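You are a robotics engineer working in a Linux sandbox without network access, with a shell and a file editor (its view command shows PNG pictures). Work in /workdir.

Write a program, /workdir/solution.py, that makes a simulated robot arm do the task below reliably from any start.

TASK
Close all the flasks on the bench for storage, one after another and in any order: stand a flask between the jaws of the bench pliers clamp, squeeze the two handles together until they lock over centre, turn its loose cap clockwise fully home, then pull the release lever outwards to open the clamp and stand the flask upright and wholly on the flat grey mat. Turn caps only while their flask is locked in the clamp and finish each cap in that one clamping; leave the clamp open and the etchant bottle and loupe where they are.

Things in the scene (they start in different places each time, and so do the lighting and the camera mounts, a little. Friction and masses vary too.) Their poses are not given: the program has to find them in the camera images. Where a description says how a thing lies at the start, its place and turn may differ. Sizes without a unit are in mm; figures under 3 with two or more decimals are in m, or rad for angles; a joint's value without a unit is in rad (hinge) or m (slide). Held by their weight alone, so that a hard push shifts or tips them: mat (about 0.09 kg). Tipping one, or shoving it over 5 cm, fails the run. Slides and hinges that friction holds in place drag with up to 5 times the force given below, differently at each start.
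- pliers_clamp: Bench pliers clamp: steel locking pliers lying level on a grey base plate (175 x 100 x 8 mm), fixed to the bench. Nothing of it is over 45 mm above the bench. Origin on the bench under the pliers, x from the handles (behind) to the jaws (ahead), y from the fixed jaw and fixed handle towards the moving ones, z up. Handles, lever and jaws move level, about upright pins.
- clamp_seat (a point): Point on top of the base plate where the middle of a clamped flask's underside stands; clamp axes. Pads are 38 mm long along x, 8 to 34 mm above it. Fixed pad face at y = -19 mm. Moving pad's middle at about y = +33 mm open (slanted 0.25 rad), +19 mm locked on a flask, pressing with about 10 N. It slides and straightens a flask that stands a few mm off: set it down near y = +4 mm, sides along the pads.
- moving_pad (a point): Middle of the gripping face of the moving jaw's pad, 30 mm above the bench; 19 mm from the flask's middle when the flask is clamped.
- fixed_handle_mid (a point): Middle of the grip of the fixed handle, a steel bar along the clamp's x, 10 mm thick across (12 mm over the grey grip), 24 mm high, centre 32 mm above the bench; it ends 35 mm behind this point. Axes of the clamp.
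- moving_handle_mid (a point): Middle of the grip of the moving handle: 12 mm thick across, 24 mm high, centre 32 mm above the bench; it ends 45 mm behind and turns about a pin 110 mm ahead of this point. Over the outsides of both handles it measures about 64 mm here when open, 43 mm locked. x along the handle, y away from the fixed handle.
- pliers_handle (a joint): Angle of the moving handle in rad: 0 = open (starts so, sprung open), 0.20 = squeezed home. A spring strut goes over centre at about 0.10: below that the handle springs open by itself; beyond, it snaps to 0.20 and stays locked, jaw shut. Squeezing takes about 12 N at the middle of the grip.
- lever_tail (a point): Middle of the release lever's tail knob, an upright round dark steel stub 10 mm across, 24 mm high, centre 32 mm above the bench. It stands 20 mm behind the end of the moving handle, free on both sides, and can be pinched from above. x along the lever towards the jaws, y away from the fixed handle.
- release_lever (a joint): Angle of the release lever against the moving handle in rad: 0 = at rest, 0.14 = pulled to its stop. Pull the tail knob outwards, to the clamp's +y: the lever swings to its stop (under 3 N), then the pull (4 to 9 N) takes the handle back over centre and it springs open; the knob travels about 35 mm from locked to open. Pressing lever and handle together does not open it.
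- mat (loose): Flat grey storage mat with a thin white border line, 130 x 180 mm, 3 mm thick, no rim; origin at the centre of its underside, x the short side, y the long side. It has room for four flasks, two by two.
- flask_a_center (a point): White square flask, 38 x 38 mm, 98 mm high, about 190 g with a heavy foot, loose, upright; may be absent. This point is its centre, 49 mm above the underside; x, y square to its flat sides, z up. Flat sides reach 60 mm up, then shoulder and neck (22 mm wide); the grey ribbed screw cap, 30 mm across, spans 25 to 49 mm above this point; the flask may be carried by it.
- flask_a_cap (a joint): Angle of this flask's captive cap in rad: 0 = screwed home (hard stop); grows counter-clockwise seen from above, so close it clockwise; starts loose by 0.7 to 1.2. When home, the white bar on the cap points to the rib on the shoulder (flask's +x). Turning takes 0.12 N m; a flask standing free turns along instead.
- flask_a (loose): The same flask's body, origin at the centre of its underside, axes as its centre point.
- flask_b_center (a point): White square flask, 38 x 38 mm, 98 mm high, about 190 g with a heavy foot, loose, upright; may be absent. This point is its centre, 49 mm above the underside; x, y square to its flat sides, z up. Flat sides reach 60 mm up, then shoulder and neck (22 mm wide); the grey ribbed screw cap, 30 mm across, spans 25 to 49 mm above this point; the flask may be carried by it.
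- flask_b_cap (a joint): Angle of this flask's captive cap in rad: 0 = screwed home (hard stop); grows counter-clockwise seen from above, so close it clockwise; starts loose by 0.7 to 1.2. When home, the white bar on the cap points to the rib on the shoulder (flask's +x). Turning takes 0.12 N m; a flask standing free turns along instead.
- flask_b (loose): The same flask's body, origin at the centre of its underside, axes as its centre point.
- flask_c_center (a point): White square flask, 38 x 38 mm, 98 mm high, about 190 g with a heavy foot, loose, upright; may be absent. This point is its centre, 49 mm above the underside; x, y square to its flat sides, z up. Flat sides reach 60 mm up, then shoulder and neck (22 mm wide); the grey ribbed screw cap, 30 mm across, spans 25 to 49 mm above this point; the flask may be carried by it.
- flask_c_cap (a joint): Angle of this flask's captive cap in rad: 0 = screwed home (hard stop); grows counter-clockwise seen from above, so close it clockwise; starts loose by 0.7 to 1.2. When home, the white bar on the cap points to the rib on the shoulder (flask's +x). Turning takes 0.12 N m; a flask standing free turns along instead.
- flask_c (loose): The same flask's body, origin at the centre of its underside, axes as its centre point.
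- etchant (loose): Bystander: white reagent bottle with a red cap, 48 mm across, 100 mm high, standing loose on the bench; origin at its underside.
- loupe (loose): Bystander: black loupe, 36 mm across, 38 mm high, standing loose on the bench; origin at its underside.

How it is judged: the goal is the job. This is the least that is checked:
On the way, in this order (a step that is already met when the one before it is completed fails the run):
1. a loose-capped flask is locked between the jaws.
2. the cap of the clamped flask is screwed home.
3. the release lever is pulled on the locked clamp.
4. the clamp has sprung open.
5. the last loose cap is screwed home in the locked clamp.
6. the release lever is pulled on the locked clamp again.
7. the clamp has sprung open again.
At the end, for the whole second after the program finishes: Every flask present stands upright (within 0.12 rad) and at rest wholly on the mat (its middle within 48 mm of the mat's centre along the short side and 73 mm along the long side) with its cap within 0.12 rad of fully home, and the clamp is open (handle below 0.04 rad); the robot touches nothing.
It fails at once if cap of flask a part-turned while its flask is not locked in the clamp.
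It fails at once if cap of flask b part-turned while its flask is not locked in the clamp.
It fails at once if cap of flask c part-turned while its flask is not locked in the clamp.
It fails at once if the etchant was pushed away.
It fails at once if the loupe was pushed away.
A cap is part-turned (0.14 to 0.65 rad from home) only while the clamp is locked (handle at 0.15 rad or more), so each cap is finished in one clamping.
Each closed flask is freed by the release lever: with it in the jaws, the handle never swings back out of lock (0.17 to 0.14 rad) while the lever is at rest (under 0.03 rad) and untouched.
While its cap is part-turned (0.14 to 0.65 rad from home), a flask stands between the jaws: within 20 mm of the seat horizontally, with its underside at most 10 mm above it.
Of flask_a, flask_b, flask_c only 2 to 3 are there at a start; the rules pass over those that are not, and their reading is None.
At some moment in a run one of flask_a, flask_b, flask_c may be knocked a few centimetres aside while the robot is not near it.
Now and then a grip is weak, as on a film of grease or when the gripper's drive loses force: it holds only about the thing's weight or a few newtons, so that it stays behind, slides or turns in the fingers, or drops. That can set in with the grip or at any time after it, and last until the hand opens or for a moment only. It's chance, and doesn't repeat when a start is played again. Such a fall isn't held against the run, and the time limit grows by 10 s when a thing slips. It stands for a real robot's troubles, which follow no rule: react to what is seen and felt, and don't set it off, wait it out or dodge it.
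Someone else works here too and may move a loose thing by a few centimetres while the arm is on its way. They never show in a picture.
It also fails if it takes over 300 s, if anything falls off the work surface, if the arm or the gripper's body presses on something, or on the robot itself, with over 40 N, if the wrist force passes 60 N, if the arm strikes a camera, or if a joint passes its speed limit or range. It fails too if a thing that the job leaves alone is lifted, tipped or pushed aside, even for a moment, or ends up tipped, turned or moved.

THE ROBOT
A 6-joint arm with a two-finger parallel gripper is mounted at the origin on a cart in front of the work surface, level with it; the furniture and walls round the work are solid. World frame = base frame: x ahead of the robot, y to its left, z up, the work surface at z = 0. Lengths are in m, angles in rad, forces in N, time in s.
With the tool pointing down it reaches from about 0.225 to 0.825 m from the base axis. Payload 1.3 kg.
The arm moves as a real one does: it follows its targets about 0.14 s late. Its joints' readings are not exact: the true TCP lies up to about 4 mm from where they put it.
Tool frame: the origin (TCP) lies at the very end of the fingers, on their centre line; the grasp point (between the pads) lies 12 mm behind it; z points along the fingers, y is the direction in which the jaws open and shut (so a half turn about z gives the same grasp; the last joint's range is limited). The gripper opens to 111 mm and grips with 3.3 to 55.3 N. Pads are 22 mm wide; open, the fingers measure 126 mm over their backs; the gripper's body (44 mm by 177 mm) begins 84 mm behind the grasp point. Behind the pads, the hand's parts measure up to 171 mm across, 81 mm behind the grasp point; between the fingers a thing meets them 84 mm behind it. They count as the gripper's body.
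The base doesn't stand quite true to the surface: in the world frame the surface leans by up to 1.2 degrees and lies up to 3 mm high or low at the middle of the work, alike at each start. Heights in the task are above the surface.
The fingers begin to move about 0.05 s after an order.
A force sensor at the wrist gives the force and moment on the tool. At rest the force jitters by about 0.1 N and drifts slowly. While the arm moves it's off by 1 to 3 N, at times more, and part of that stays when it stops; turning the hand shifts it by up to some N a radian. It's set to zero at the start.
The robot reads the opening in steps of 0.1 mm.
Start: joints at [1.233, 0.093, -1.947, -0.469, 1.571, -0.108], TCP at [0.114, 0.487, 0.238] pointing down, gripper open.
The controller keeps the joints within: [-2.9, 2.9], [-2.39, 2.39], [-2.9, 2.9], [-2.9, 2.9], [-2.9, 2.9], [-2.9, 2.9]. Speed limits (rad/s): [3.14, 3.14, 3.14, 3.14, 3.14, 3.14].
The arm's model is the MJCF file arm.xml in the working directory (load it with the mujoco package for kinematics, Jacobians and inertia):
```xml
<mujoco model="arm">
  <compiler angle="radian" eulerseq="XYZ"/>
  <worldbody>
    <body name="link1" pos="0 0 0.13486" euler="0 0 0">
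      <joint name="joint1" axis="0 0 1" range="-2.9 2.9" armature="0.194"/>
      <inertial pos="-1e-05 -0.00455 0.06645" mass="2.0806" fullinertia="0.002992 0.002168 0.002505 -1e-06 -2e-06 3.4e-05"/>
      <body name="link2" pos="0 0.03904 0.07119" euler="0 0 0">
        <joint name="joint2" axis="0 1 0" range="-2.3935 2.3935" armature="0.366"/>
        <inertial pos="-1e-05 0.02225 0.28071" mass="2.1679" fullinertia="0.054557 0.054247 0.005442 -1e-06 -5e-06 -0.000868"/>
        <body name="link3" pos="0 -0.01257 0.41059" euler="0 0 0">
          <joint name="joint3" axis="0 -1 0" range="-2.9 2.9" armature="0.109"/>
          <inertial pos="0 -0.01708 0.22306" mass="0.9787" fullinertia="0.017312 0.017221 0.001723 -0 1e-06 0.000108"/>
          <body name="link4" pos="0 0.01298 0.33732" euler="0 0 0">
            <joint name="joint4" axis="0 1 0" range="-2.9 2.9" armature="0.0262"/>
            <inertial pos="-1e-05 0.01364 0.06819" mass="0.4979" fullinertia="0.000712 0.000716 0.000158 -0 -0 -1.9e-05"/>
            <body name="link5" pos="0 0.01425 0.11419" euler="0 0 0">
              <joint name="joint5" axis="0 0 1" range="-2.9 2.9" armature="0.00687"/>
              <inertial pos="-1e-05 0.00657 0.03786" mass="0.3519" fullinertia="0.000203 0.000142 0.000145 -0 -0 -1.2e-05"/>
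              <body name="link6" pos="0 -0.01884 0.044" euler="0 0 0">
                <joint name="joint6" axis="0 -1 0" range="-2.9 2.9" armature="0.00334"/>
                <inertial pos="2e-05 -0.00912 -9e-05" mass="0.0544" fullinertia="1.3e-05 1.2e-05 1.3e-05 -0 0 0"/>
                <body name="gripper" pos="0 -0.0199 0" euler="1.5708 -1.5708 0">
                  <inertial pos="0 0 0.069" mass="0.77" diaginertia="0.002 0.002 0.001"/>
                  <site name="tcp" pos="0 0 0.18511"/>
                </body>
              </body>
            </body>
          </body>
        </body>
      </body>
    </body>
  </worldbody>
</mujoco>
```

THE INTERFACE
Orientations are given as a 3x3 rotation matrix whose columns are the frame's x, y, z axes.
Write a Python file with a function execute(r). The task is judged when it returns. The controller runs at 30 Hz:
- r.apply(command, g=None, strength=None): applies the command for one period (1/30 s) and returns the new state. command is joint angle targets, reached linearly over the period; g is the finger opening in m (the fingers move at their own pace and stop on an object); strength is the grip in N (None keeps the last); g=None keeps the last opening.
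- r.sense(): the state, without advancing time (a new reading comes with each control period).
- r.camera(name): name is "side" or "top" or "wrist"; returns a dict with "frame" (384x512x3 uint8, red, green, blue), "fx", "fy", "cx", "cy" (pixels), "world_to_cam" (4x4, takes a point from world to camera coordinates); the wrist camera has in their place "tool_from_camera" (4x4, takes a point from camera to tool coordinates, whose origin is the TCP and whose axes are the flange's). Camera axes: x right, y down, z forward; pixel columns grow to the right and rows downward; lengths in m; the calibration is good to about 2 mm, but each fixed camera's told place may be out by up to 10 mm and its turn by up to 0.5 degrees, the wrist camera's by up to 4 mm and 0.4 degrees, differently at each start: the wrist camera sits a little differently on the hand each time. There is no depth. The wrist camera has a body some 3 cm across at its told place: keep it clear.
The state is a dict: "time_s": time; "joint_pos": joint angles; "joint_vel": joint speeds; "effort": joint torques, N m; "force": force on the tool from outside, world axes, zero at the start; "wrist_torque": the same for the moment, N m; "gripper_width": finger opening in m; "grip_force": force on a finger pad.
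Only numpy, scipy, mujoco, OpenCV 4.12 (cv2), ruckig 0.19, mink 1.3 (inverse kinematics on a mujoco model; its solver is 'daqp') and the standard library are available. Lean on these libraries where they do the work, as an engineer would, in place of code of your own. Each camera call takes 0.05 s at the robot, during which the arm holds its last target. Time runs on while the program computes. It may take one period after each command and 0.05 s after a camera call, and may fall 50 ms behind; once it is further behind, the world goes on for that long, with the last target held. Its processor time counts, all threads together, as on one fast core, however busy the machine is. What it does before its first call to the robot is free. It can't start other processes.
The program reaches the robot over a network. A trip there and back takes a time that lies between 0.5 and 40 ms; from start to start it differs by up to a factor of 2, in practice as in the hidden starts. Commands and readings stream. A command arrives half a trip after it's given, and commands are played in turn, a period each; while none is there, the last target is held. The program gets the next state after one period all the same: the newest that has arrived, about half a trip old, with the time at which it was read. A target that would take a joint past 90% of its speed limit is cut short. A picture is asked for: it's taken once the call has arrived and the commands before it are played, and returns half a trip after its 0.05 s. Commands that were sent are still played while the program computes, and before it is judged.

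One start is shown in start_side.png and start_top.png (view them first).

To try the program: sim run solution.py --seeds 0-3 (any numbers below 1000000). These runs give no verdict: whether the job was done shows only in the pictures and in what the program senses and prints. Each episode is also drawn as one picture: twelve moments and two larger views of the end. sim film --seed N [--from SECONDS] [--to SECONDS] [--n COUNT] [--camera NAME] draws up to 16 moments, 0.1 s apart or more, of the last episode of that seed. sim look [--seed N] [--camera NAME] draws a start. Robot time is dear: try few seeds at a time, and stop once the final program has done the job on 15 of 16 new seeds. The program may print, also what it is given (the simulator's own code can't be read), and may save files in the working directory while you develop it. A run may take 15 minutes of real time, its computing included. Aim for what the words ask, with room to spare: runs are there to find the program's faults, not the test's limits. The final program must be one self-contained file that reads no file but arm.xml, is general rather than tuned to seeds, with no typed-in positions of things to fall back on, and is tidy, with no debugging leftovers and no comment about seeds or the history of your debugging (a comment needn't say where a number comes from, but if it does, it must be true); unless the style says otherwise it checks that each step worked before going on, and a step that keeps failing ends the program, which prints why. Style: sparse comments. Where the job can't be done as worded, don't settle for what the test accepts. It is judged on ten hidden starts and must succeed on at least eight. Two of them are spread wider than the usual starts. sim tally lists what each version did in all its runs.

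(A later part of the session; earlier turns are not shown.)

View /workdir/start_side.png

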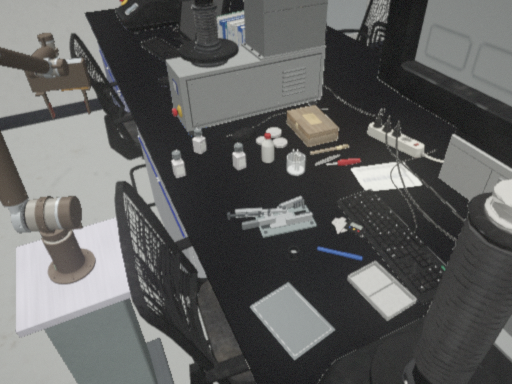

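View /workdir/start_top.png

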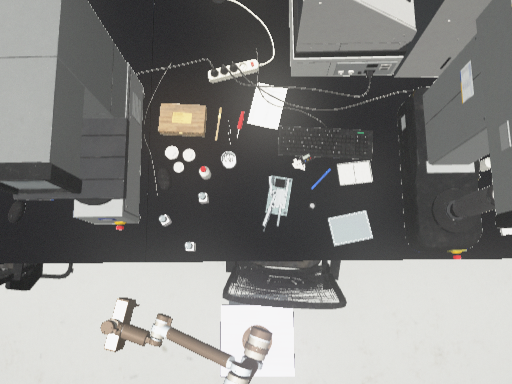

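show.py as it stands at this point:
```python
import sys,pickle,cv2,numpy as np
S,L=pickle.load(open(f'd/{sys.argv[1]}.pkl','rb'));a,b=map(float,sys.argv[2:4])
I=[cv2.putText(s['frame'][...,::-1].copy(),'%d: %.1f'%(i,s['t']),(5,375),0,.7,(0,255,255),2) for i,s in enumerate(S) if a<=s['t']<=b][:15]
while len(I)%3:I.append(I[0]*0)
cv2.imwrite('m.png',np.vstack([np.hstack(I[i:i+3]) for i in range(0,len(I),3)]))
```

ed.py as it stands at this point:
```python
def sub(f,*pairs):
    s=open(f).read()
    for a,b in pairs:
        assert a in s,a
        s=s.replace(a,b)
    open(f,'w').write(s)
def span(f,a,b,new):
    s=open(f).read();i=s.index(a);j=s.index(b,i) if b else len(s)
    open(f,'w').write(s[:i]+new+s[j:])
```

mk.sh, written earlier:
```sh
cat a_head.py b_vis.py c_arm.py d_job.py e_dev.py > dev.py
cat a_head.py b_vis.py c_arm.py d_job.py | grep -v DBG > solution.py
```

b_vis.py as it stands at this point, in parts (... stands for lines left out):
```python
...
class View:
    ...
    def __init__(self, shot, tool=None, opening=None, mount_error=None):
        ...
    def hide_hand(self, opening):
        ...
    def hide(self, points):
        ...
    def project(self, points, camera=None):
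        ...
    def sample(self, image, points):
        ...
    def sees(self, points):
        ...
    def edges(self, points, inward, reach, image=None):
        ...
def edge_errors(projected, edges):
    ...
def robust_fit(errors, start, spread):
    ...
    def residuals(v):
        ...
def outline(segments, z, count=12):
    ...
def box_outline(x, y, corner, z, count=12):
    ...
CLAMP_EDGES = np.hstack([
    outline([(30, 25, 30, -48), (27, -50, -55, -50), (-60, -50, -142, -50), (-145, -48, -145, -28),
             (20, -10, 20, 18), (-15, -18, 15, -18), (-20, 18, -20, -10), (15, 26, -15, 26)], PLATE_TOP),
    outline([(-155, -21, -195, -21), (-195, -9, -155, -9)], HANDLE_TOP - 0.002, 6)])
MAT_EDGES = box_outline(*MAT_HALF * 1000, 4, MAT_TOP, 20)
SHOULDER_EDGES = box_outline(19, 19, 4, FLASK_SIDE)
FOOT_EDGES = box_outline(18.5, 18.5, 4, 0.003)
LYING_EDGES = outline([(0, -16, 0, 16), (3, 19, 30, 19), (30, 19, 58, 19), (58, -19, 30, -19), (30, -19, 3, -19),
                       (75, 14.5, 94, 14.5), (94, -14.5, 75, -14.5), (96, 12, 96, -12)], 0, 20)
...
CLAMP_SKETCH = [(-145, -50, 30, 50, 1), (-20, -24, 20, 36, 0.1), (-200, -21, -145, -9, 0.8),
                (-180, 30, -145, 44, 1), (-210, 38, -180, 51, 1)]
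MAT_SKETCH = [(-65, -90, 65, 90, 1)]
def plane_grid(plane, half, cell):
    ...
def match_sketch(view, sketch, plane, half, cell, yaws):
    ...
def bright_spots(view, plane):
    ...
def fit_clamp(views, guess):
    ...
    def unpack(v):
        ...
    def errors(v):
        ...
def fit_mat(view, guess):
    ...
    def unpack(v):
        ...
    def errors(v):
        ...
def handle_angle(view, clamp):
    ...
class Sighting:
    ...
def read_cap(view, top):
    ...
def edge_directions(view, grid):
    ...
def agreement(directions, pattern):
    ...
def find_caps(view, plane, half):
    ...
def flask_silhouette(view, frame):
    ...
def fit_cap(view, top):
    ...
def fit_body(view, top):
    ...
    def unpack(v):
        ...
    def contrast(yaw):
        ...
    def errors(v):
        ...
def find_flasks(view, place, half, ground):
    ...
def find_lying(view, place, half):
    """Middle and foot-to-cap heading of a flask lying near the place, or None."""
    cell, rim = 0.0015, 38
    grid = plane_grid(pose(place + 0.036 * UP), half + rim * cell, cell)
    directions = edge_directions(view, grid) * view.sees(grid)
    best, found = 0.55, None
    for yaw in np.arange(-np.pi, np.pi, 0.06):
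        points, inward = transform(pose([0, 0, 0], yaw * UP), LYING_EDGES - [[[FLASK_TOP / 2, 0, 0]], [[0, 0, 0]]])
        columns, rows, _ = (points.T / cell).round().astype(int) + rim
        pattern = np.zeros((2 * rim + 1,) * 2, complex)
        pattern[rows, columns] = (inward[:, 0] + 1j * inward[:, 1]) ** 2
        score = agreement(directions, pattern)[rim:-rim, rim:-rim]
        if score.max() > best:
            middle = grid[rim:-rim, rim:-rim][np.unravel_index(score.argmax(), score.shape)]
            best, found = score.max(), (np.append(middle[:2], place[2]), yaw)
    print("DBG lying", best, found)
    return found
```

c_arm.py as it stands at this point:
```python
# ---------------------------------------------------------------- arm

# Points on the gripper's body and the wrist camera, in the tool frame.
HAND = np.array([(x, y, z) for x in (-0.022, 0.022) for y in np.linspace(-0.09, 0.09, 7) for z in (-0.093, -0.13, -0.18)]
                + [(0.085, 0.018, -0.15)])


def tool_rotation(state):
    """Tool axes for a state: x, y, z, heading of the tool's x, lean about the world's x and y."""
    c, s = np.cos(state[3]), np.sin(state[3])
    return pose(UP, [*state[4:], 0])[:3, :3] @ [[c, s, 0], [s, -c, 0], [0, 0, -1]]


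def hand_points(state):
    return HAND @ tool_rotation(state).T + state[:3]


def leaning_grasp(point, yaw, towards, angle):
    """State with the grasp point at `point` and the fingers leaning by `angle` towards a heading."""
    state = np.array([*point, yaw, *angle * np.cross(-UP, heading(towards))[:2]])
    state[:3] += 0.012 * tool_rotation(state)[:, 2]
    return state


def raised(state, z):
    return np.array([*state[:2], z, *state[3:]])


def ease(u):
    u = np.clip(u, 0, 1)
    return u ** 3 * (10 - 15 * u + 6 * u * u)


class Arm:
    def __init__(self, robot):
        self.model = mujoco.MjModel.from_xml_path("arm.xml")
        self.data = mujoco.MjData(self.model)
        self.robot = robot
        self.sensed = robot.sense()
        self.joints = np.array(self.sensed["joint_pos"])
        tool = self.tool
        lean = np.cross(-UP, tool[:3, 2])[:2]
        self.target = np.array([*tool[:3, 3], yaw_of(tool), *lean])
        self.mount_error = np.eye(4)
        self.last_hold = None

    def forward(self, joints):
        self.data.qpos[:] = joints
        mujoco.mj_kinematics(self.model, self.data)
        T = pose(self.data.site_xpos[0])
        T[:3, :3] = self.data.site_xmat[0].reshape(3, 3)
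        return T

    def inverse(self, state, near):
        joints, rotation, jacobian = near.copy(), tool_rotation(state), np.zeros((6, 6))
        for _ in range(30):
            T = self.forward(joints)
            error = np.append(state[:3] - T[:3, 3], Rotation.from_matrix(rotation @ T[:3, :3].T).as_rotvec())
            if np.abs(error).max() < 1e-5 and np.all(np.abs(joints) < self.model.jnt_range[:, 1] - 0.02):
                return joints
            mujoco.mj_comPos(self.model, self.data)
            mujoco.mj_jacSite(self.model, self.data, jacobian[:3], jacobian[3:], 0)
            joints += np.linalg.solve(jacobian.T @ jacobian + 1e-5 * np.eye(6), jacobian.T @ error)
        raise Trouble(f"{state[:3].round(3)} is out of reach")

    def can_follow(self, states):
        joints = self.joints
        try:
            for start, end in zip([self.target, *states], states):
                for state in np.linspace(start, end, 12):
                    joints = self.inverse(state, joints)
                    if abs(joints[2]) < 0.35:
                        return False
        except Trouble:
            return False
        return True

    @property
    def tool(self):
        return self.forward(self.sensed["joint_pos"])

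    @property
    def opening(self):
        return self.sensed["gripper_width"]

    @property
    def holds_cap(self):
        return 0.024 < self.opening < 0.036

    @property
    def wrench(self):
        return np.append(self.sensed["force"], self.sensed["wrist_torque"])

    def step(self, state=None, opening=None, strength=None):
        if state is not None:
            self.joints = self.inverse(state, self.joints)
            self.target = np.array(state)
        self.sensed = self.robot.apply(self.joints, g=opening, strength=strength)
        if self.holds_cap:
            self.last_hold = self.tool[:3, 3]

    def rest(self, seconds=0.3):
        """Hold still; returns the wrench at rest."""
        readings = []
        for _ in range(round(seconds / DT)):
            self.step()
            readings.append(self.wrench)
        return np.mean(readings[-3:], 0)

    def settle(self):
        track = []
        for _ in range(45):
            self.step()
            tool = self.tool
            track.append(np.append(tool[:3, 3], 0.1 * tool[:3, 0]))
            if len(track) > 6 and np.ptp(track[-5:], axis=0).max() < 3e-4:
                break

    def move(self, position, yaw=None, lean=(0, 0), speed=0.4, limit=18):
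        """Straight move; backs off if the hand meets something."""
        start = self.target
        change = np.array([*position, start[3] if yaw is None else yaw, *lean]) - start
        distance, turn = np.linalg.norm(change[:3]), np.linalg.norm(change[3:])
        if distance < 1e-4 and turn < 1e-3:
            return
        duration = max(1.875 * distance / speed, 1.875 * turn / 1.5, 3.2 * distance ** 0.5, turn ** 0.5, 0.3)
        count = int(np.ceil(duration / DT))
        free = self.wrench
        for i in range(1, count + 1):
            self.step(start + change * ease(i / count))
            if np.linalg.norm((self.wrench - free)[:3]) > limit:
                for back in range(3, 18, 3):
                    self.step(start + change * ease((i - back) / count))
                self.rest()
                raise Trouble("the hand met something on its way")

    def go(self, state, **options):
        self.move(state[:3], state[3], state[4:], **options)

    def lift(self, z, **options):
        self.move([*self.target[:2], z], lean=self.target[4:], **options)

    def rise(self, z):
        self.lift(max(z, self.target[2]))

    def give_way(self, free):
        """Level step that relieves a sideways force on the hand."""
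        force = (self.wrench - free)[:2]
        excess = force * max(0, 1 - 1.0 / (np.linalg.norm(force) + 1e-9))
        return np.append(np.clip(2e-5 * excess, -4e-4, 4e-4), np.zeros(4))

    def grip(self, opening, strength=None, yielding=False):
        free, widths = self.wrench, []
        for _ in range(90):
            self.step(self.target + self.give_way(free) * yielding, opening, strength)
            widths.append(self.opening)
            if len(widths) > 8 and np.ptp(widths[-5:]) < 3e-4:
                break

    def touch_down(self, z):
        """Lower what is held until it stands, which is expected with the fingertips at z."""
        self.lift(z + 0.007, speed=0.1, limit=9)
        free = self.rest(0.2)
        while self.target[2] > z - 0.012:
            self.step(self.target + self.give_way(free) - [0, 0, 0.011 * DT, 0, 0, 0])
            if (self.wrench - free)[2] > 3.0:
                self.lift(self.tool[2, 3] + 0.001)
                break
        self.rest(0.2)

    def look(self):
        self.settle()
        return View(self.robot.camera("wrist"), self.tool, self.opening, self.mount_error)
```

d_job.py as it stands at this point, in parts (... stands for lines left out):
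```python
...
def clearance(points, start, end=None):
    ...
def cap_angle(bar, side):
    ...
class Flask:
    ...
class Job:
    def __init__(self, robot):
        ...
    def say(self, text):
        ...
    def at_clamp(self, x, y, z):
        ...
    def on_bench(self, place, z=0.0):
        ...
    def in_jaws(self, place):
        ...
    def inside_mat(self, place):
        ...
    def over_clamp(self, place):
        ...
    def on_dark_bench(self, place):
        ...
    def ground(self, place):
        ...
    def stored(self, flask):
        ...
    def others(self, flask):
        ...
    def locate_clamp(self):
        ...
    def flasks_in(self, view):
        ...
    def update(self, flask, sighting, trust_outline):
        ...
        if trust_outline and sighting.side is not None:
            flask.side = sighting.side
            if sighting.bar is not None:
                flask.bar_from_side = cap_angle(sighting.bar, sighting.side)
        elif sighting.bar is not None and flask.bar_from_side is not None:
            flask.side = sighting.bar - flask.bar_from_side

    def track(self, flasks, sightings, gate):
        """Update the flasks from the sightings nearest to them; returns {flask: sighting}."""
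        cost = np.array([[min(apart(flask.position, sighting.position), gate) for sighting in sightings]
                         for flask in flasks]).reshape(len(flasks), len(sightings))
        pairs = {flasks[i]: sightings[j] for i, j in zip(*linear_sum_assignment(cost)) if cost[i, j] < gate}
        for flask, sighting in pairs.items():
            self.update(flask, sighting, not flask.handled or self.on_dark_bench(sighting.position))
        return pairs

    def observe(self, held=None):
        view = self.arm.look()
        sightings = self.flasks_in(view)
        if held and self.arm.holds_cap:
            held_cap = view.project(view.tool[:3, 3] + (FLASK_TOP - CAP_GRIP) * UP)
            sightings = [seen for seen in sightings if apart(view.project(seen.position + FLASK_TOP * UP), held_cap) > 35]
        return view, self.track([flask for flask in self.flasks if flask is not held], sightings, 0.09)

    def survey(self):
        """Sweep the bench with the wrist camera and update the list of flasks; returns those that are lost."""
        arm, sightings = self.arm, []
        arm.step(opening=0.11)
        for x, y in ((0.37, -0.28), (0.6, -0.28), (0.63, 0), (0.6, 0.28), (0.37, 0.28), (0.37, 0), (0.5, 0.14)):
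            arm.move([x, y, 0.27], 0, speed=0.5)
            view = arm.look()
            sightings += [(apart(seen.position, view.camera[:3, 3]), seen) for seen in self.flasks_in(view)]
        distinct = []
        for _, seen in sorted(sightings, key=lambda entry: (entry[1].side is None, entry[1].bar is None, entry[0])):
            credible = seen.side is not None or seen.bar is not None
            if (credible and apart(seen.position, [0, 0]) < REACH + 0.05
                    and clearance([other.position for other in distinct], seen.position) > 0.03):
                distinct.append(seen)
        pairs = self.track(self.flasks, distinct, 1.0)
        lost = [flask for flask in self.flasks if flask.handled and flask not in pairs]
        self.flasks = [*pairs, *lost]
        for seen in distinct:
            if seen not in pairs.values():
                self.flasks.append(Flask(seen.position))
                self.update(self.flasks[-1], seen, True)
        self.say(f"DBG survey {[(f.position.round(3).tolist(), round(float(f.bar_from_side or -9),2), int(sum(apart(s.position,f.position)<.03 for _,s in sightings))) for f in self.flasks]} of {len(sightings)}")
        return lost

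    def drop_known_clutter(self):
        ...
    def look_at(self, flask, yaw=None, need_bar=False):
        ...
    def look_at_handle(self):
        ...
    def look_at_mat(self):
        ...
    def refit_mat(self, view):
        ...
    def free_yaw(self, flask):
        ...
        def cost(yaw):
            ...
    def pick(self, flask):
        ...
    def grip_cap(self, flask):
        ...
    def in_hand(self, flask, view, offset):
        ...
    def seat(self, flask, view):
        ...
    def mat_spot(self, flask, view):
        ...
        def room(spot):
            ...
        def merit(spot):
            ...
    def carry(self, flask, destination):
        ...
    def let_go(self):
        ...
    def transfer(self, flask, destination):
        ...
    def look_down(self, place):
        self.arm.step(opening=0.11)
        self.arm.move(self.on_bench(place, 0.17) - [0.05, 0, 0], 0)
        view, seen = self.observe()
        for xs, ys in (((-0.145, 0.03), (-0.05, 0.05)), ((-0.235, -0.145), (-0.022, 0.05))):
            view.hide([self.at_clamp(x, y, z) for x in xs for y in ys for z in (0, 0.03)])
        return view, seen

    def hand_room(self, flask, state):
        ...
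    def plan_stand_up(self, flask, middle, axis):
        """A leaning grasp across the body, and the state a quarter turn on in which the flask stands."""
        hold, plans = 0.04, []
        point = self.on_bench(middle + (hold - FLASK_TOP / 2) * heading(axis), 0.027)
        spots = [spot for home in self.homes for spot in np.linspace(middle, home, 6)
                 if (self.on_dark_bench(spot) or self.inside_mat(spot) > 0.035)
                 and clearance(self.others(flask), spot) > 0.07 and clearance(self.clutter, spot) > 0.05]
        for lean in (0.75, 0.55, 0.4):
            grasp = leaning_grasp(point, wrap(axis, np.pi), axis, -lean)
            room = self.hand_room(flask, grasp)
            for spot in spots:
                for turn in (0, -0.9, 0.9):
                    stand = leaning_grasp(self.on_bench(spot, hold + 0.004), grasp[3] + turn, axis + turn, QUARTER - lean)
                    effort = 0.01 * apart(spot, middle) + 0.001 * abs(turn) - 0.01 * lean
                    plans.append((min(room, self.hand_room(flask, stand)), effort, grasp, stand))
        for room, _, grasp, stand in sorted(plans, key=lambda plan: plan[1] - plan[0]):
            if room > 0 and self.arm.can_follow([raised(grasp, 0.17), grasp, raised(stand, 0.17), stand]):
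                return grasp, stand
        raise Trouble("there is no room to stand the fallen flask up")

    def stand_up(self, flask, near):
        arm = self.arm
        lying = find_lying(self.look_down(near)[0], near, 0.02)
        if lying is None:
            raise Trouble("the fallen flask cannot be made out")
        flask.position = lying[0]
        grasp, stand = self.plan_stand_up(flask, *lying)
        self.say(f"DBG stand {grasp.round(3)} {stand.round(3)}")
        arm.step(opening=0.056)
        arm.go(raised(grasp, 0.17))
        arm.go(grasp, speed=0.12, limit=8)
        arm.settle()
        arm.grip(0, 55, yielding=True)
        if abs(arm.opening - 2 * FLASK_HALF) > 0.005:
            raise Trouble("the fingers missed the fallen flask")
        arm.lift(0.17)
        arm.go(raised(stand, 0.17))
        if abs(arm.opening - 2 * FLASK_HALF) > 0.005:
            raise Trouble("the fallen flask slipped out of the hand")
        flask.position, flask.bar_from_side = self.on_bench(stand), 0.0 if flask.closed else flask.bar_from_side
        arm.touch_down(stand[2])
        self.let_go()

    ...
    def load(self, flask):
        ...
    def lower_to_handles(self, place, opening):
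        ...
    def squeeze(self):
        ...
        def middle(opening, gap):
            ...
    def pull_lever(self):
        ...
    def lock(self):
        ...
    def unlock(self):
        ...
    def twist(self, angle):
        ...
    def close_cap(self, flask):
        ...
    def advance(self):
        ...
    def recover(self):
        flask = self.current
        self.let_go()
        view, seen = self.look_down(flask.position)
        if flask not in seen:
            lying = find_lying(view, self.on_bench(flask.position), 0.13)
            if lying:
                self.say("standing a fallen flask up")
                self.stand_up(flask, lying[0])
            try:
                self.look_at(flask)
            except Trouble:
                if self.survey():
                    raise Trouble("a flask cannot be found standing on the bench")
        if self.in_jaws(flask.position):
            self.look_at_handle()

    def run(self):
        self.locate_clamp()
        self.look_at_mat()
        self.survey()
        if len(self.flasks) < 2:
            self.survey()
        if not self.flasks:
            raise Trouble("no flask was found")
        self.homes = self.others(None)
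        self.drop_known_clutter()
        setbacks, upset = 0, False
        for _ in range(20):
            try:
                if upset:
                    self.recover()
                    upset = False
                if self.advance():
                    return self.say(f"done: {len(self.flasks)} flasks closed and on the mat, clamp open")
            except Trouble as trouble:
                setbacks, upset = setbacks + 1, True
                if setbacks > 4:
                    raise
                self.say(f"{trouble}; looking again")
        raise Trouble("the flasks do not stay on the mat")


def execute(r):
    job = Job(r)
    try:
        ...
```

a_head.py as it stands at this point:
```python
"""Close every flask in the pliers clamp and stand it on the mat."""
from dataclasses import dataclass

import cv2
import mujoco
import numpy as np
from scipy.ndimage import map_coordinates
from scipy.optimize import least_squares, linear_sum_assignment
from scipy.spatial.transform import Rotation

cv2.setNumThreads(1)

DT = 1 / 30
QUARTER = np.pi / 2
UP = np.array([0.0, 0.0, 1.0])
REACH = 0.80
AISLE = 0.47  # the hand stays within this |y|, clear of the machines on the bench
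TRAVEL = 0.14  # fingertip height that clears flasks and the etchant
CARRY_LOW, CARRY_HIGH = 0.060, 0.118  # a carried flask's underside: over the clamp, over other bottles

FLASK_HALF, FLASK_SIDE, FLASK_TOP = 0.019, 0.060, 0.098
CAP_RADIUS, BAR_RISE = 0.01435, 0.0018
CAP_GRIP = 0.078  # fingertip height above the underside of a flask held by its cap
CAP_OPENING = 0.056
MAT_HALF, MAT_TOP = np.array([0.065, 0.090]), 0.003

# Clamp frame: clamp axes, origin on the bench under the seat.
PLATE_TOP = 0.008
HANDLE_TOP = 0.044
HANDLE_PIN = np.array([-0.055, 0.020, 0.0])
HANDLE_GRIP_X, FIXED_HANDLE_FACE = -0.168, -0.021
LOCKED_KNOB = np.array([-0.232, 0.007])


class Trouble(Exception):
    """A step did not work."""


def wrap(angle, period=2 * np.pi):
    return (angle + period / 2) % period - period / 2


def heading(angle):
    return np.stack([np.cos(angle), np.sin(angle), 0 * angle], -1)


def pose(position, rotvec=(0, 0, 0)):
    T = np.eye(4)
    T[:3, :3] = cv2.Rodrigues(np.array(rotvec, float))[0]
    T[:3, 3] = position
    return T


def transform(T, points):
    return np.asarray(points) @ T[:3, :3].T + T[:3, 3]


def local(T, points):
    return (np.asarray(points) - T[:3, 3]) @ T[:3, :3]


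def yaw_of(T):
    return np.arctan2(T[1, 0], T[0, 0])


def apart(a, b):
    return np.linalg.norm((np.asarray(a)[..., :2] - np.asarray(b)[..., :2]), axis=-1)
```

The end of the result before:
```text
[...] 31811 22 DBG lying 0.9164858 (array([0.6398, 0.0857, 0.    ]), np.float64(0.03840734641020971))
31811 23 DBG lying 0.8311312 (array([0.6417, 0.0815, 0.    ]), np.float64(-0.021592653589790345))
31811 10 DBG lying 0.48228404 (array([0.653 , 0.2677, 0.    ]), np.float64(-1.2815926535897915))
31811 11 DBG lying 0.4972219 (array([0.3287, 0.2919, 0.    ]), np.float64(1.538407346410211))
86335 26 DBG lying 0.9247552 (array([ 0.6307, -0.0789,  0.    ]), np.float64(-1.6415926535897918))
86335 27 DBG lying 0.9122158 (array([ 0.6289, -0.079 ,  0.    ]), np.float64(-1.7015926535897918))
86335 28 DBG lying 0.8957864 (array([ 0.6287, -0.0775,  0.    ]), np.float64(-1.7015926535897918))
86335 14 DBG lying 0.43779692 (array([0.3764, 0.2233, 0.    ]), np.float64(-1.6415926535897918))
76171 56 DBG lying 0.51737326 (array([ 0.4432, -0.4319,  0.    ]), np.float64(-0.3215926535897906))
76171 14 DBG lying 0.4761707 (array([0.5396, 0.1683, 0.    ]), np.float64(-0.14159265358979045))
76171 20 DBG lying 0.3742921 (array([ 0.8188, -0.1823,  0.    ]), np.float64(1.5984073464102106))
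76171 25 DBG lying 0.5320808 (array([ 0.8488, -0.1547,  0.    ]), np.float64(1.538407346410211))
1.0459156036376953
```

```bash
cd /workdir; sed -i 's/best, found = 0.55/best, found = 0.63/' b_vis.py; sh mk.sh
mkinj(){ (cat dev.py f_inj.py; echo "PLAN=$2") > $1; }
mkinj i1.py "{('carry',1):('after',.1,8),('squeeze',1):'weak',('twist',1):'weak',('carry',3):('after',.35,8)}"
mkinj i3.py "{('carry',2):('after',.062,8),('carry',4):('near',.075,8)}"
for a in "i1.py --seeds 12" "i3.py --seeds 15"; do sim run $a | grep -vE "DBG (clamp |in hand \[S)"; done
```

```text
seed 12: stopped at 52.27 s: the arm or the gripper's body pressed on something with over 40 N (arm forearm on bench_c0) (52.27 s, 1.32 s of it while the program computed)
  peaks (forces smoothed over 0.04 s; joint_speed as a share of its limit): {'wrist_N': 4.53, 'joint_speed': 0.88}; upsets: ['flask_a knocked at 16.7 s']
  printed:
     15.5 s: DBG mat [ 0.5725 -0.4199 -0.0005] []
     30.8 s: DBG survey [([0.644, 0.293, 0.003], 0.96, 2), ([0.48, 0.175, 0.004], 1.15, 3)] of 5
     32.6 s: DBG pick [0.4797 0.174  0.0035] 1.10 yaw 0.00
     34.8 s: INJ carry ('after', 0.1, 8)
     38.6 s: the flask slipped out of the hand; looking again
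    DBG lying 0.9028439 (array([0.64167176, 0.08707562, 0.00019346]), np.float64(0.09840734641020976))
     41.1 s: standing a fallen flask up
    DBG lying 0.9249748 (array([0.64167176, 0.08857562, 0.00019346]), np.float64(0.09840734641020976))
     43.1 s: DBG stand [ 0.628  0.087  0.016  0.098 -0.039  0.398] [ 0.653  0.09   0.04   0.098  0.115 -1.165]
    rec 31811
seed 12 drawn, picture: /workdir/pics/film_23_12.png
1 run
seed 15: ran (249.07 s, 2.38 s of it while the program computed)
  peaks (forces smoothed over 0.04 s; joint_speed as a share of its limit): {'wrist_N': 9.34, 'joint_speed': 0.64}; upsets: ['flask_b knocked at 37.6 s']
  printed:
     15.2 s: DBG mat [ 0.5318 -0.3679  0.    ] []
     30.1 s: DBG survey [([0.506, 0.391, 0.004], 1.09, 3), ([0.439, 0.232, 0.006], 1.18, 4)] of 7
     31.9 s: DBG pick [0.4377 0.232  0.0042] 1.17 yaw 0.00
     43.2 s: DBG placed off [-0.0003 -0.      0.078 ] turn -0.001 dz -0.0016 from 0.061
     45.2 s: DBG seated 0.0023 0.0041 0.0080 0.002
     50.7 s: DBG squeezed 0.041509 [-0.0006 -0.0002]
     54.1 s: DBG handle 0.197
     56.1 s: DBG clamped [ 0.0032 -0.0015  0.008 ] 1.289
     60.9 s: DBG twist 1.289 1.293 drag 0.30 [-1.5  -1.4   3.42 -0.33  0.56  0.82]
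     63.3 s: DBG clamped [ 0.0035 -0.0023  0.008 ] -0.006
     71.8 s: DBG handle -0.005
     73.8 s: DBG pick [0.6632 0.0645 0.0085] 0.00 yaw 0.00
     75.7 s: INJ carry ('after', 0.062, 8)
     79.7 s: the flask slipped out of the hand; looking again
    DBG lying 0.94148207 (array([ 0.62871248, -0.08036297,  0.00050841]), np.float64(-1.7015926535897918))
     83.0 s: standing a fallen flask up
    DBG lying 0.9384866 (array([ 0.62871248, -0.08036297,  0.00050841]), np.float64(-1.7015926535897918))
     84.8 s: DBG stand [ 0.631 -0.063  0.019  1.44   0.744 -0.098] [ 0.628 -0.089  0.036  1.44  -0.814  0.107]
    104.6 s: DBG pick [ 0.6302 -0.0901  0.0003] -0.02 yaw 0.00
    114.6 s: DBG placed off [-0.      0.0001  0.078 ] turn -0.003 dz 0.0003 from 0.061
    122.2 s: DBG pick [0.5545 0.3613 0.0054] 1.10 yaw 0.00
    124.1 s: INJ carry ('near', 0.075, 8)
    130.6 s: the flask slipped out of the hand; looking again
    DBG lying 0.63 None
    134.8 s: DBG not seen None
    136.5 s: DBG not seen None
    138.1 s: DBG not seen None
    144.1 s: DBG not seen None
    145.8 s: DBG not seen None
    147.3 s: DBG not seen None
    149.3 s: DBG pick [0.6637 0.017  0.0045] 1.10 yaw 0.00
    154.2 s: DBG in hand []
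    155.7 s: DBG in hand []
    157.7 s: DBG placed off [0.    0.    0.078] turn 0.000 dz 0.0049 from 0.061
    159.5 s: DBG not seen None
    161.1 s: DBG not seen None
    162.7 s: DBG not seen None
    165.4 s: DBG not seen None
    165.4 s: a flask cannot be seen where it was; looking again
    DBG lying 0.63 None
    168.7 s: DBG not seen None
    170.4 s: DBG not seen None
    172.0 s: DBG not seen None
    174.9 s: DBG not seen None
    190.6 s: DBG survey [([0.661, 0.178, 0.004], 1.09, 3), ([0.507, -0.413, 0.003], -0.02, 1)] of 4
    192.6 s: DBG pick [0.6598 0.1785 0.0011] 1.12 yaw 0.00
    200.9 s: DBG placed off [-0.0001  0.0002  0.078 ] turn 0.029 dz -0.0001 from 0.061
    202.8 s: DBG seated 0.0021 0.0040 0.0080 0.041
    208.4 s: DBG squeezed 0.041509 [-0.0007 -0.0002]
    211.8 s: DBG handle 0.197
    213.7 s: DBG clamped [ 0.0022 -0.0015  0.008 ] 1.145
    218.5 s: DBG twist 1.145 1.193 drag 0.47 [-1.7  -1.64  3.15 -0.4   0.52  0.79]
    220.9 s: DBG clamped [ 0.0024 -0.0025  0.008 ] 0.005
    229.5 s: DBG handle -0.005
    231.5 s: DBG pick [0.662  0.0646 0.0085] 0.00 yaw 0.00
    241.7 s: DBG placed off [ 0.0008 -0.0001  0.078 ] turn 0.005 dz 0.0008 from 0.061
    245.0 s: DBG mat [ 0.5319 -0.3679 -0.    ] [0.0469]
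    247.3 s: done: 2 flasks closed and on the mat, clamp open
    rec 86335
seed 15 drawn, picture: /workdir/pics/film_24_15.png
1 run
```

```bash
cd /workdir; python show.py 86335 130 160; sim film --seed 12 --from 45 --to 52.3 --n 8; python -c "
import pickle,base,numpy as np
S,L=pickle.load(open('d/31811.pkl','rb'))
for q,g,s in L[-130::16]:base.fk(q);print(round(s['time_s'],1),q.round(2),base.D.xpos[3:7].round(2).tolist())"
```

View /workdir/m.png

```text
picture: /workdir/pics/part_0_12.png
47.9 [ 0.06  0.75 -1.34 -0.12  1.56 -0.04] [[0.28, 0.04, 0.51], [0.57, 0.07, 0.34], [0.67, 0.09, 0.29], [0.71, 0.1, 0.26]]
48.5 [ 0.06  0.66 -1.21  0.1   1.56 -0.04] [[0.25, 0.04, 0.53], [0.57, 0.07, 0.43], [0.67, 0.09, 0.39], [0.71, 0.1, 0.35]]
49.0 [ 0.06  0.62 -1.27  0.02  1.56 -0.04] [[0.24, 0.04, 0.54], [0.56, 0.07, 0.43], [0.66, 0.09, 0.4], [0.7, 0.09, 0.36]]
49.5 [ 0.05  0.46 -1.81 -0.92  1.58 -0.05] [[0.18, 0.04, 0.57], [0.44, 0.06, 0.36], [0.55, 0.08, 0.38], [0.59, 0.08, 0.37]]
50.1 [ 0.04  0.77 -2.09 -2.24  1.62 -0.04] [[0.29, 0.04, 0.5], [0.38, 0.05, 0.17], [0.44, 0.07, 0.27], [0.48, 0.07, 0.29]]
50.6 [ 0.04  0.95 -2.03 -2.58  1.63 -0.02] [[0.33, 0.04, 0.44], [0.39, 0.05, 0.11], [0.43, 0.07, 0.22], [0.46, 0.07, 0.25]]
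51.1 [ 0.04  0.97 -2.02 -2.6   1.63 -0.02] [[0.34, 0.04, 0.44], [0.39, 0.05, 0.1], [0.43, 0.07, 0.21], [0.46, 0.07, 0.24]]
51.7 [ 0.04  1.08 -1.98 -2.66  1.63 -0.02] [[0.36, 0.04, 0.4], [0.39, 0.05, 0.06], [0.43, 0.07, 0.17], [0.46, 0.07, 0.2]]
52.2 [ 0.04  1.21 -1.92 -2.73  1.63 -0.02] [[0.38, 0.04, 0.35], [0.39, 0.05, 0.01], [0.43, 0.07, 0.12], [0.46, 0.07, 0.15]]
```

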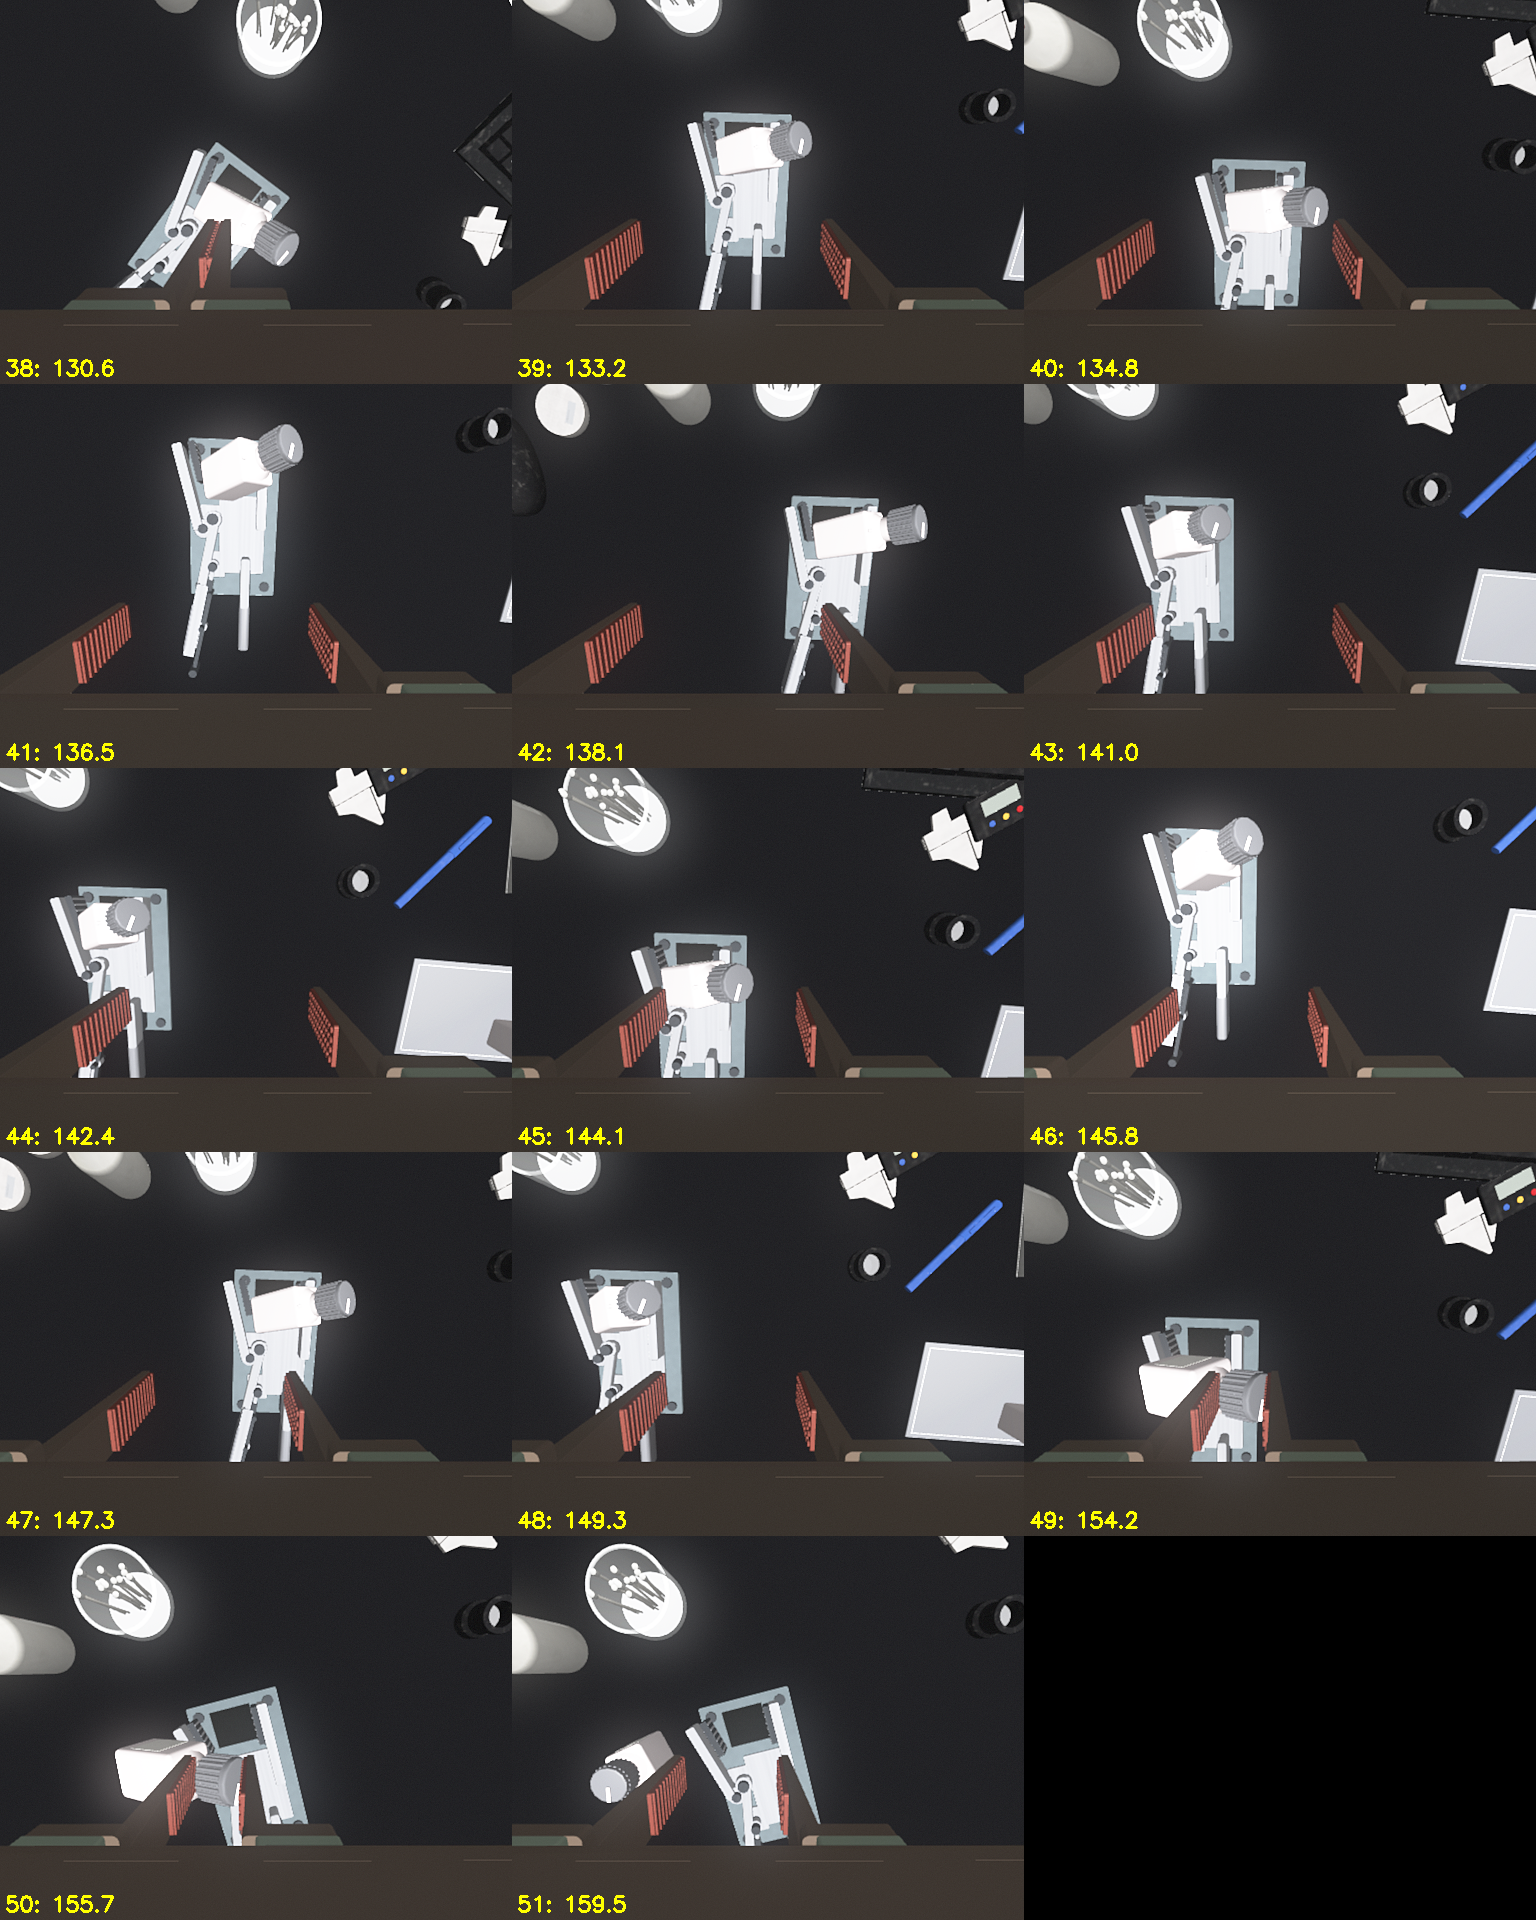

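```bash
cd /workdir; python - <<'E'
from ed import *
sub('c_arm.py',('''        joints = self.joints
        try:''','''        """Whether the arm gets through the states with its elbow bent and its wrist above the bottles."""
        joints = self.joints
        try:'''),("np.linspace(start, end, 12)","np.linspace(start, end, 9)[1:]"),
("if abs(joints[2]) < 0.35:",'if abs(joints[2]) < 0.35 or self.data.body("link4").xpos[2] < 0.15:'),
("np.linalg.norm(change[3:])","np.linalg.norm(change[3:] * [1, 1.6, 1.6])"))
f='d_job.py'
sub(f,("(0, -0.9, 0.9)","(0, -0.8, 0.8, -1.6, 1.6, -2.2, 2.2)"),
("flask.position, flask.bar_from_side = self.on_bench(stand), 0.0 if flask.closed else flask.bar_from_side","flask.position = self.on_bench(stand)"),
("def observe(self, held=None):","def observe(self, held=None, gate=0.09):"),("sightings, 0.09)","sightings, gate)"),
('''[0.05, 0, 0], 0)
        view, seen = self.observe()''','''[0.05, 0, 0], 0)
        view, seen = self.observe(gate=0.16)'''),
('''    def survey(self):
        """Sweep the bench with the wrist camera and update the list of flasks; returns those that are lost."""''',
'''    def survey(self, stops, gate):
        """Sweep the bench with the wrist camera and list new flasks; returns the known ones that were not seen."""'''),
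("in ((0.37, -0.28), (0.6, -0.28), (0.63, 0), (0.6, 0.28), (0.37, 0.28), (0.37, 0), (0.5, 0.14)):","in stops:"),
('''distinct, 1.0)
        lost = [flask for flask in self.flasks if flask.handled and flask not in pairs]
        self.flasks = [*pairs, *lost]
''','''distinct, gate)
        lost = [flask for flask in self.flasks if flask not in pairs]
'''),
('''                if self.survey():
''','''                lost = self.survey(SWEEP, 1.0)
                self.flasks = [other for other in self.flasks if other.handled or other not in lost]
                if flask.handled and flask in lost:
'''),
('''        self.survey()
        if len(self.flasks) < 2:
            self.survey()
''','''        self.survey(SWEEP, 0.07)
        if len(self.flasks) < 3:
            self.survey(SECOND_SWEEP, 0.07)
'''),
('''                if self.advance():
                    return self.say(f"done: {len(self.flasks)} flasks closed and on the mat, clamp open")
''','''                if self.advance():
                    break
'''),
('''        raise Trouble("the flasks do not stay on the mat")
''','''        else:
            raise Trouble("the flasks do not stay on the mat")
        if len(self.flasks) < 2:
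            raise Trouble("fewer than two flasks were found")
        self.say(f"done: {len(self.flasks)} flasks closed and on the mat, clamp open")
'''))
sub('a_head.py',("\nFLASK_HALF,","""
# Where the hand stops so that the wrist camera covers the reachable bench.
SWEEP = ((0.37, -0.28), (0.6, -0.28), (0.63, 0), (0.6, 0.28), (0.37, 0.28), (0.37, 0), (0.5, 0.14))
SECOND_SWEEP = ((0.48, -0.14), (0.64, 0.14), (0.5, 0.34), (0.36, 0.16))

FLASK_HALF,"""))
E
sh mk.sh
mkinj(){ (cat dev.py f_inj.py; echo "PLAN=$2") > $1; }
mkinj i1.py "{('carry',1):('after',.1,8),('squeeze',1):'weak',('twist',1):'weak',('carry',3):('after',.35,8)}"
mkinj i3.py "{('carry',1):('after',.1,8)}"
cat >> i3.py <<'E'
_ms=Job.mat_spot
def _m(self,f,v):
    p,s=_ms(self,f,v)
    return (transform(self.mat,[.056,.02,MAT_TOP]),s) if _F['cnt']['carry']==3 else (p,s)
Job.mat_spot=_m
E
for a in "i1.py --seeds 12" "i3.py --seeds 17"; do sim run $a | grep -vE "DBG (clamp |in hand \[S|seated|placed)"; done
```

```text
seed 12: ran (235.91 s, 3.24 s of it while the program computed)
  peaks (forces smoothed over 0.04 s; joint_speed as a share of its limit): {'wrist_N': 7.82, 'joint_speed': 0.66}; upsets: ['flask_a knocked at 16.7 s']
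  printed:
     15.5 s: DBG mat [ 0.5725 -0.4198 -0.0006] []
     30.8 s: DBG survey [([0.644, 0.293, 0.004], 0.96, 2), ([0.48, 0.175, 0.004], 1.15, 3)] of 5
     39.4 s: DBG survey [([0.647, 0.293, 0.005], 1.16, 2), ([0.48, 0.175, 0.003], 1.14, 3)] of 5
     41.4 s: DBG pick [0.4795 0.174  0.0034] 1.10 yaw 0.00
     43.4 s: INJ carry ('after', 0.1, 8)
     47.2 s: the flask slipped out of the hand; looking again
    DBG lying 0.91055346 (array([0.64306349, 0.08105688, 0.00019551]), np.float64(-0.021592653589790345))
     49.7 s: standing a fallen flask up
    DBG lying 0.9250548 (array([0.64306349, 0.08105688, 0.00019551]), np.float64(-0.021592653589790345))
     51.5 s: DBG stand [ 0.626  0.081  0.018 -0.022  0.016  0.75 ] [ 0.643  0.072  0.036 -1.622 -0.82   0.042]
     72.2 s: DBG pick [0.6459 0.0715 0.0014] 1.13 yaw 0.00
     82.2 s: INJ squeeze weak
     87.8 s: DBG squeezed 0.06695 [0.0005 0.0015]
     90.5 s: DBG handle -0.003
     90.5 s: the clamp did not lock
     95.2 s: DBG squeezed 0.041509 [-0.0004  0.    ]
     98.0 s: DBG handle 0.197
    100.0 s: DBG clamped [ 0.0019 -0.0017  0.008 ] 1.187
    102.2 s: INJ twist weak
    105.9 s: DBG twist 1.187 1.440 drag 0.08 [ 0.53  0.26  0.96 -0.14  0.05  0.1 ]
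    109.8 s: DBG clamped [ 0.0018 -0.0014  0.008 ] 1.153
    114.3 s: DBG twist 1.153 1.193 drag 0.20 [-0.28  0.57  1.68 -0.18  0.46  0.62]
    116.7 s: DBG clamped [ 0.0023 -0.0018  0.008 ] -0.010
    125.2 s: DBG handle -0.003
    127.4 s: DBG pick [ 0.6674 -0.0342  0.0082] 0.00 yaw 0.00
    129.3 s: INJ carry ('after', 0.35, 8)
    134.5 s: the flask slipped out of the hand; looking again
    DBG lying 0.74264437 (array([ 0.48037873, -0.36221855,  0.00019551]), np.float64(2.5584073464102115))
    137.6 s: standing a fallen flask up
    DBG lying 0.8723761 (array([ 0.48037873, -0.36221855,  0.00019551]), np.float64(2.5584073464102115))
    139.7 s: DBG stand [ 0.492 -0.37   0.016 -0.583 -0.22  -0.334] [ 0.471 -0.249  0.04  -0.583  0.645  0.977]
    159.4 s: DBG pick [ 0.476  -0.251   0.0017] 0.01 yaw 0.00
    175.2 s: DBG pick [0.6461 0.2921 0.0022] 1.14 yaw 0.00
    195.6 s: DBG squeezed 0.041509 [-0.0009  0.0001]
    198.4 s: DBG handle 0.197
    200.4 s: DBG clamped [ 0.0017 -0.0015  0.008 ] 1.146
    205.6 s: DBG twist 1.146 1.260 drag 0.50 [-0.93  0.01  2.76 -0.18  0.53  0.84]
    208.0 s: DBG clamped [ 0.0022 -0.0017  0.008 ] -0.015
    216.4 s: DBG handle -0.003
    218.6 s: DBG pick [ 0.6674 -0.0341  0.0082] 0.00 yaw 0.00
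    234.2 s: DBG mat [ 0.5726 -0.4197 -0.0007] [0.0403, 0.0415]
    234.2 s: done: 2 flasks closed and on the mat, clamp open
    rec 31811
seed 12 drawn, picture: /workdir/pics/film_25_12.png
1 run
seed 17: ran (224.57 s, 0.79 s of it while the program computed)
  peaks (forces smoothed over 0.04 s; joint_speed as a share of its limit): {'wrist_N': 6.98, 'joint_speed': 0.66}; upsets: ['flask_b knocked at 59.8 s']
  printed:
     15.6 s: DBG mat [ 0.4535 -0.2802  0.0031] []
     30.6 s: DBG survey [([0.421, 0.276, 0.004], 0.91, 1), ([0.512, 0.203, 0.004], 1.14, 4), ([0.545, 0.268, 0.001], 0.74, 4)] of 9
     32.4 s: DBG pick [0.5115 0.2013 0.0036] 1.10 yaw 0.00
     34.4 s: INJ carry ('after', 0.1, 8)
     39.3 s: the flask slipped out of the hand; looking again
     43.7 s: DBG pick [0.5207 0.2053 0.0038] 1.12 yaw 0.52
     64.1 s: DBG squeezed 0.041509 [-0.0003 -0.    ]
     67.0 s: DBG handle 0.200
     69.1 s: DBG clamped [-0.0069 -0.0012  0.008 ] 1.098
     74.6 s: DBG twist 1.098 1.267 drag 0.58 [-2.82  0.81  5.97  0.09  0.79  0.87]
     77.0 s: DBG clamped [-0.0067 -0.0012  0.008 ] -0.046
     84.9 s: DBG handle -0.003
     87.2 s: DBG pick [ 0.6553 -0.0521  0.0083] 0.00 yaw 0.00
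     99.9 s: DBG pick [ 0.5098 -0.2564  0.0049] 0.00 yaw 0.00
    113.1 s: DBG pick [0.5455 0.2662 0.0077] 0.75 yaw 0.00
    131.6 s: DBG squeezed 0.041509 [-0.0002 -0.    ]
    134.6 s: DBG handle 0.200
    136.6 s: DBG clamped [ 0.0005 -0.0012  0.008 ] 0.781
    140.7 s: DBG twist 0.781 0.860 drag 0.14 [-1.2  -0.33  1.18 -0.13  0.24  0.59]
    142.8 s: DBG clamped [ 0.0003 -0.0011  0.008 ] -0.025
    150.7 s: DBG handle -0.003
    153.1 s: DBG pick [ 0.6631 -0.0528  0.0083] 0.00 yaw 0.00
    168.0 s: DBG pick [0.4195 0.2736 0.0052] 0.90 yaw 0.00
    187.3 s: DBG squeezed 0.041509 [-0.0003 -0.    ]
    190.3 s: DBG handle 0.200
    192.4 s: DBG clamped [ 0.0018 -0.0013  0.008 ] 0.926
    197.3 s: DBG twist 0.926 1.053 drag 0.57 [-0.64  0.39  1.92  0.01  0.32  0.85]
    199.4 s: DBG clamped [ 0.0023 -0.0013  0.008 ] -0.024
    207.3 s: DBG handle -0.003
    209.7 s: DBG pick [ 0.6648 -0.0528  0.0083] 0.00 yaw 0.00
    214.9 s: DBG no mat
    222.8 s: DBG mat [ 0.4535 -0.2801  0.0032] [0.0307, 0.0447, 0.0419]
    222.8 s: done: 3 flasks closed and on the mat, clamp open
    rec 60494
seed 17 drawn, picture: /workdir/pics/film_26_17.png
1 run
```

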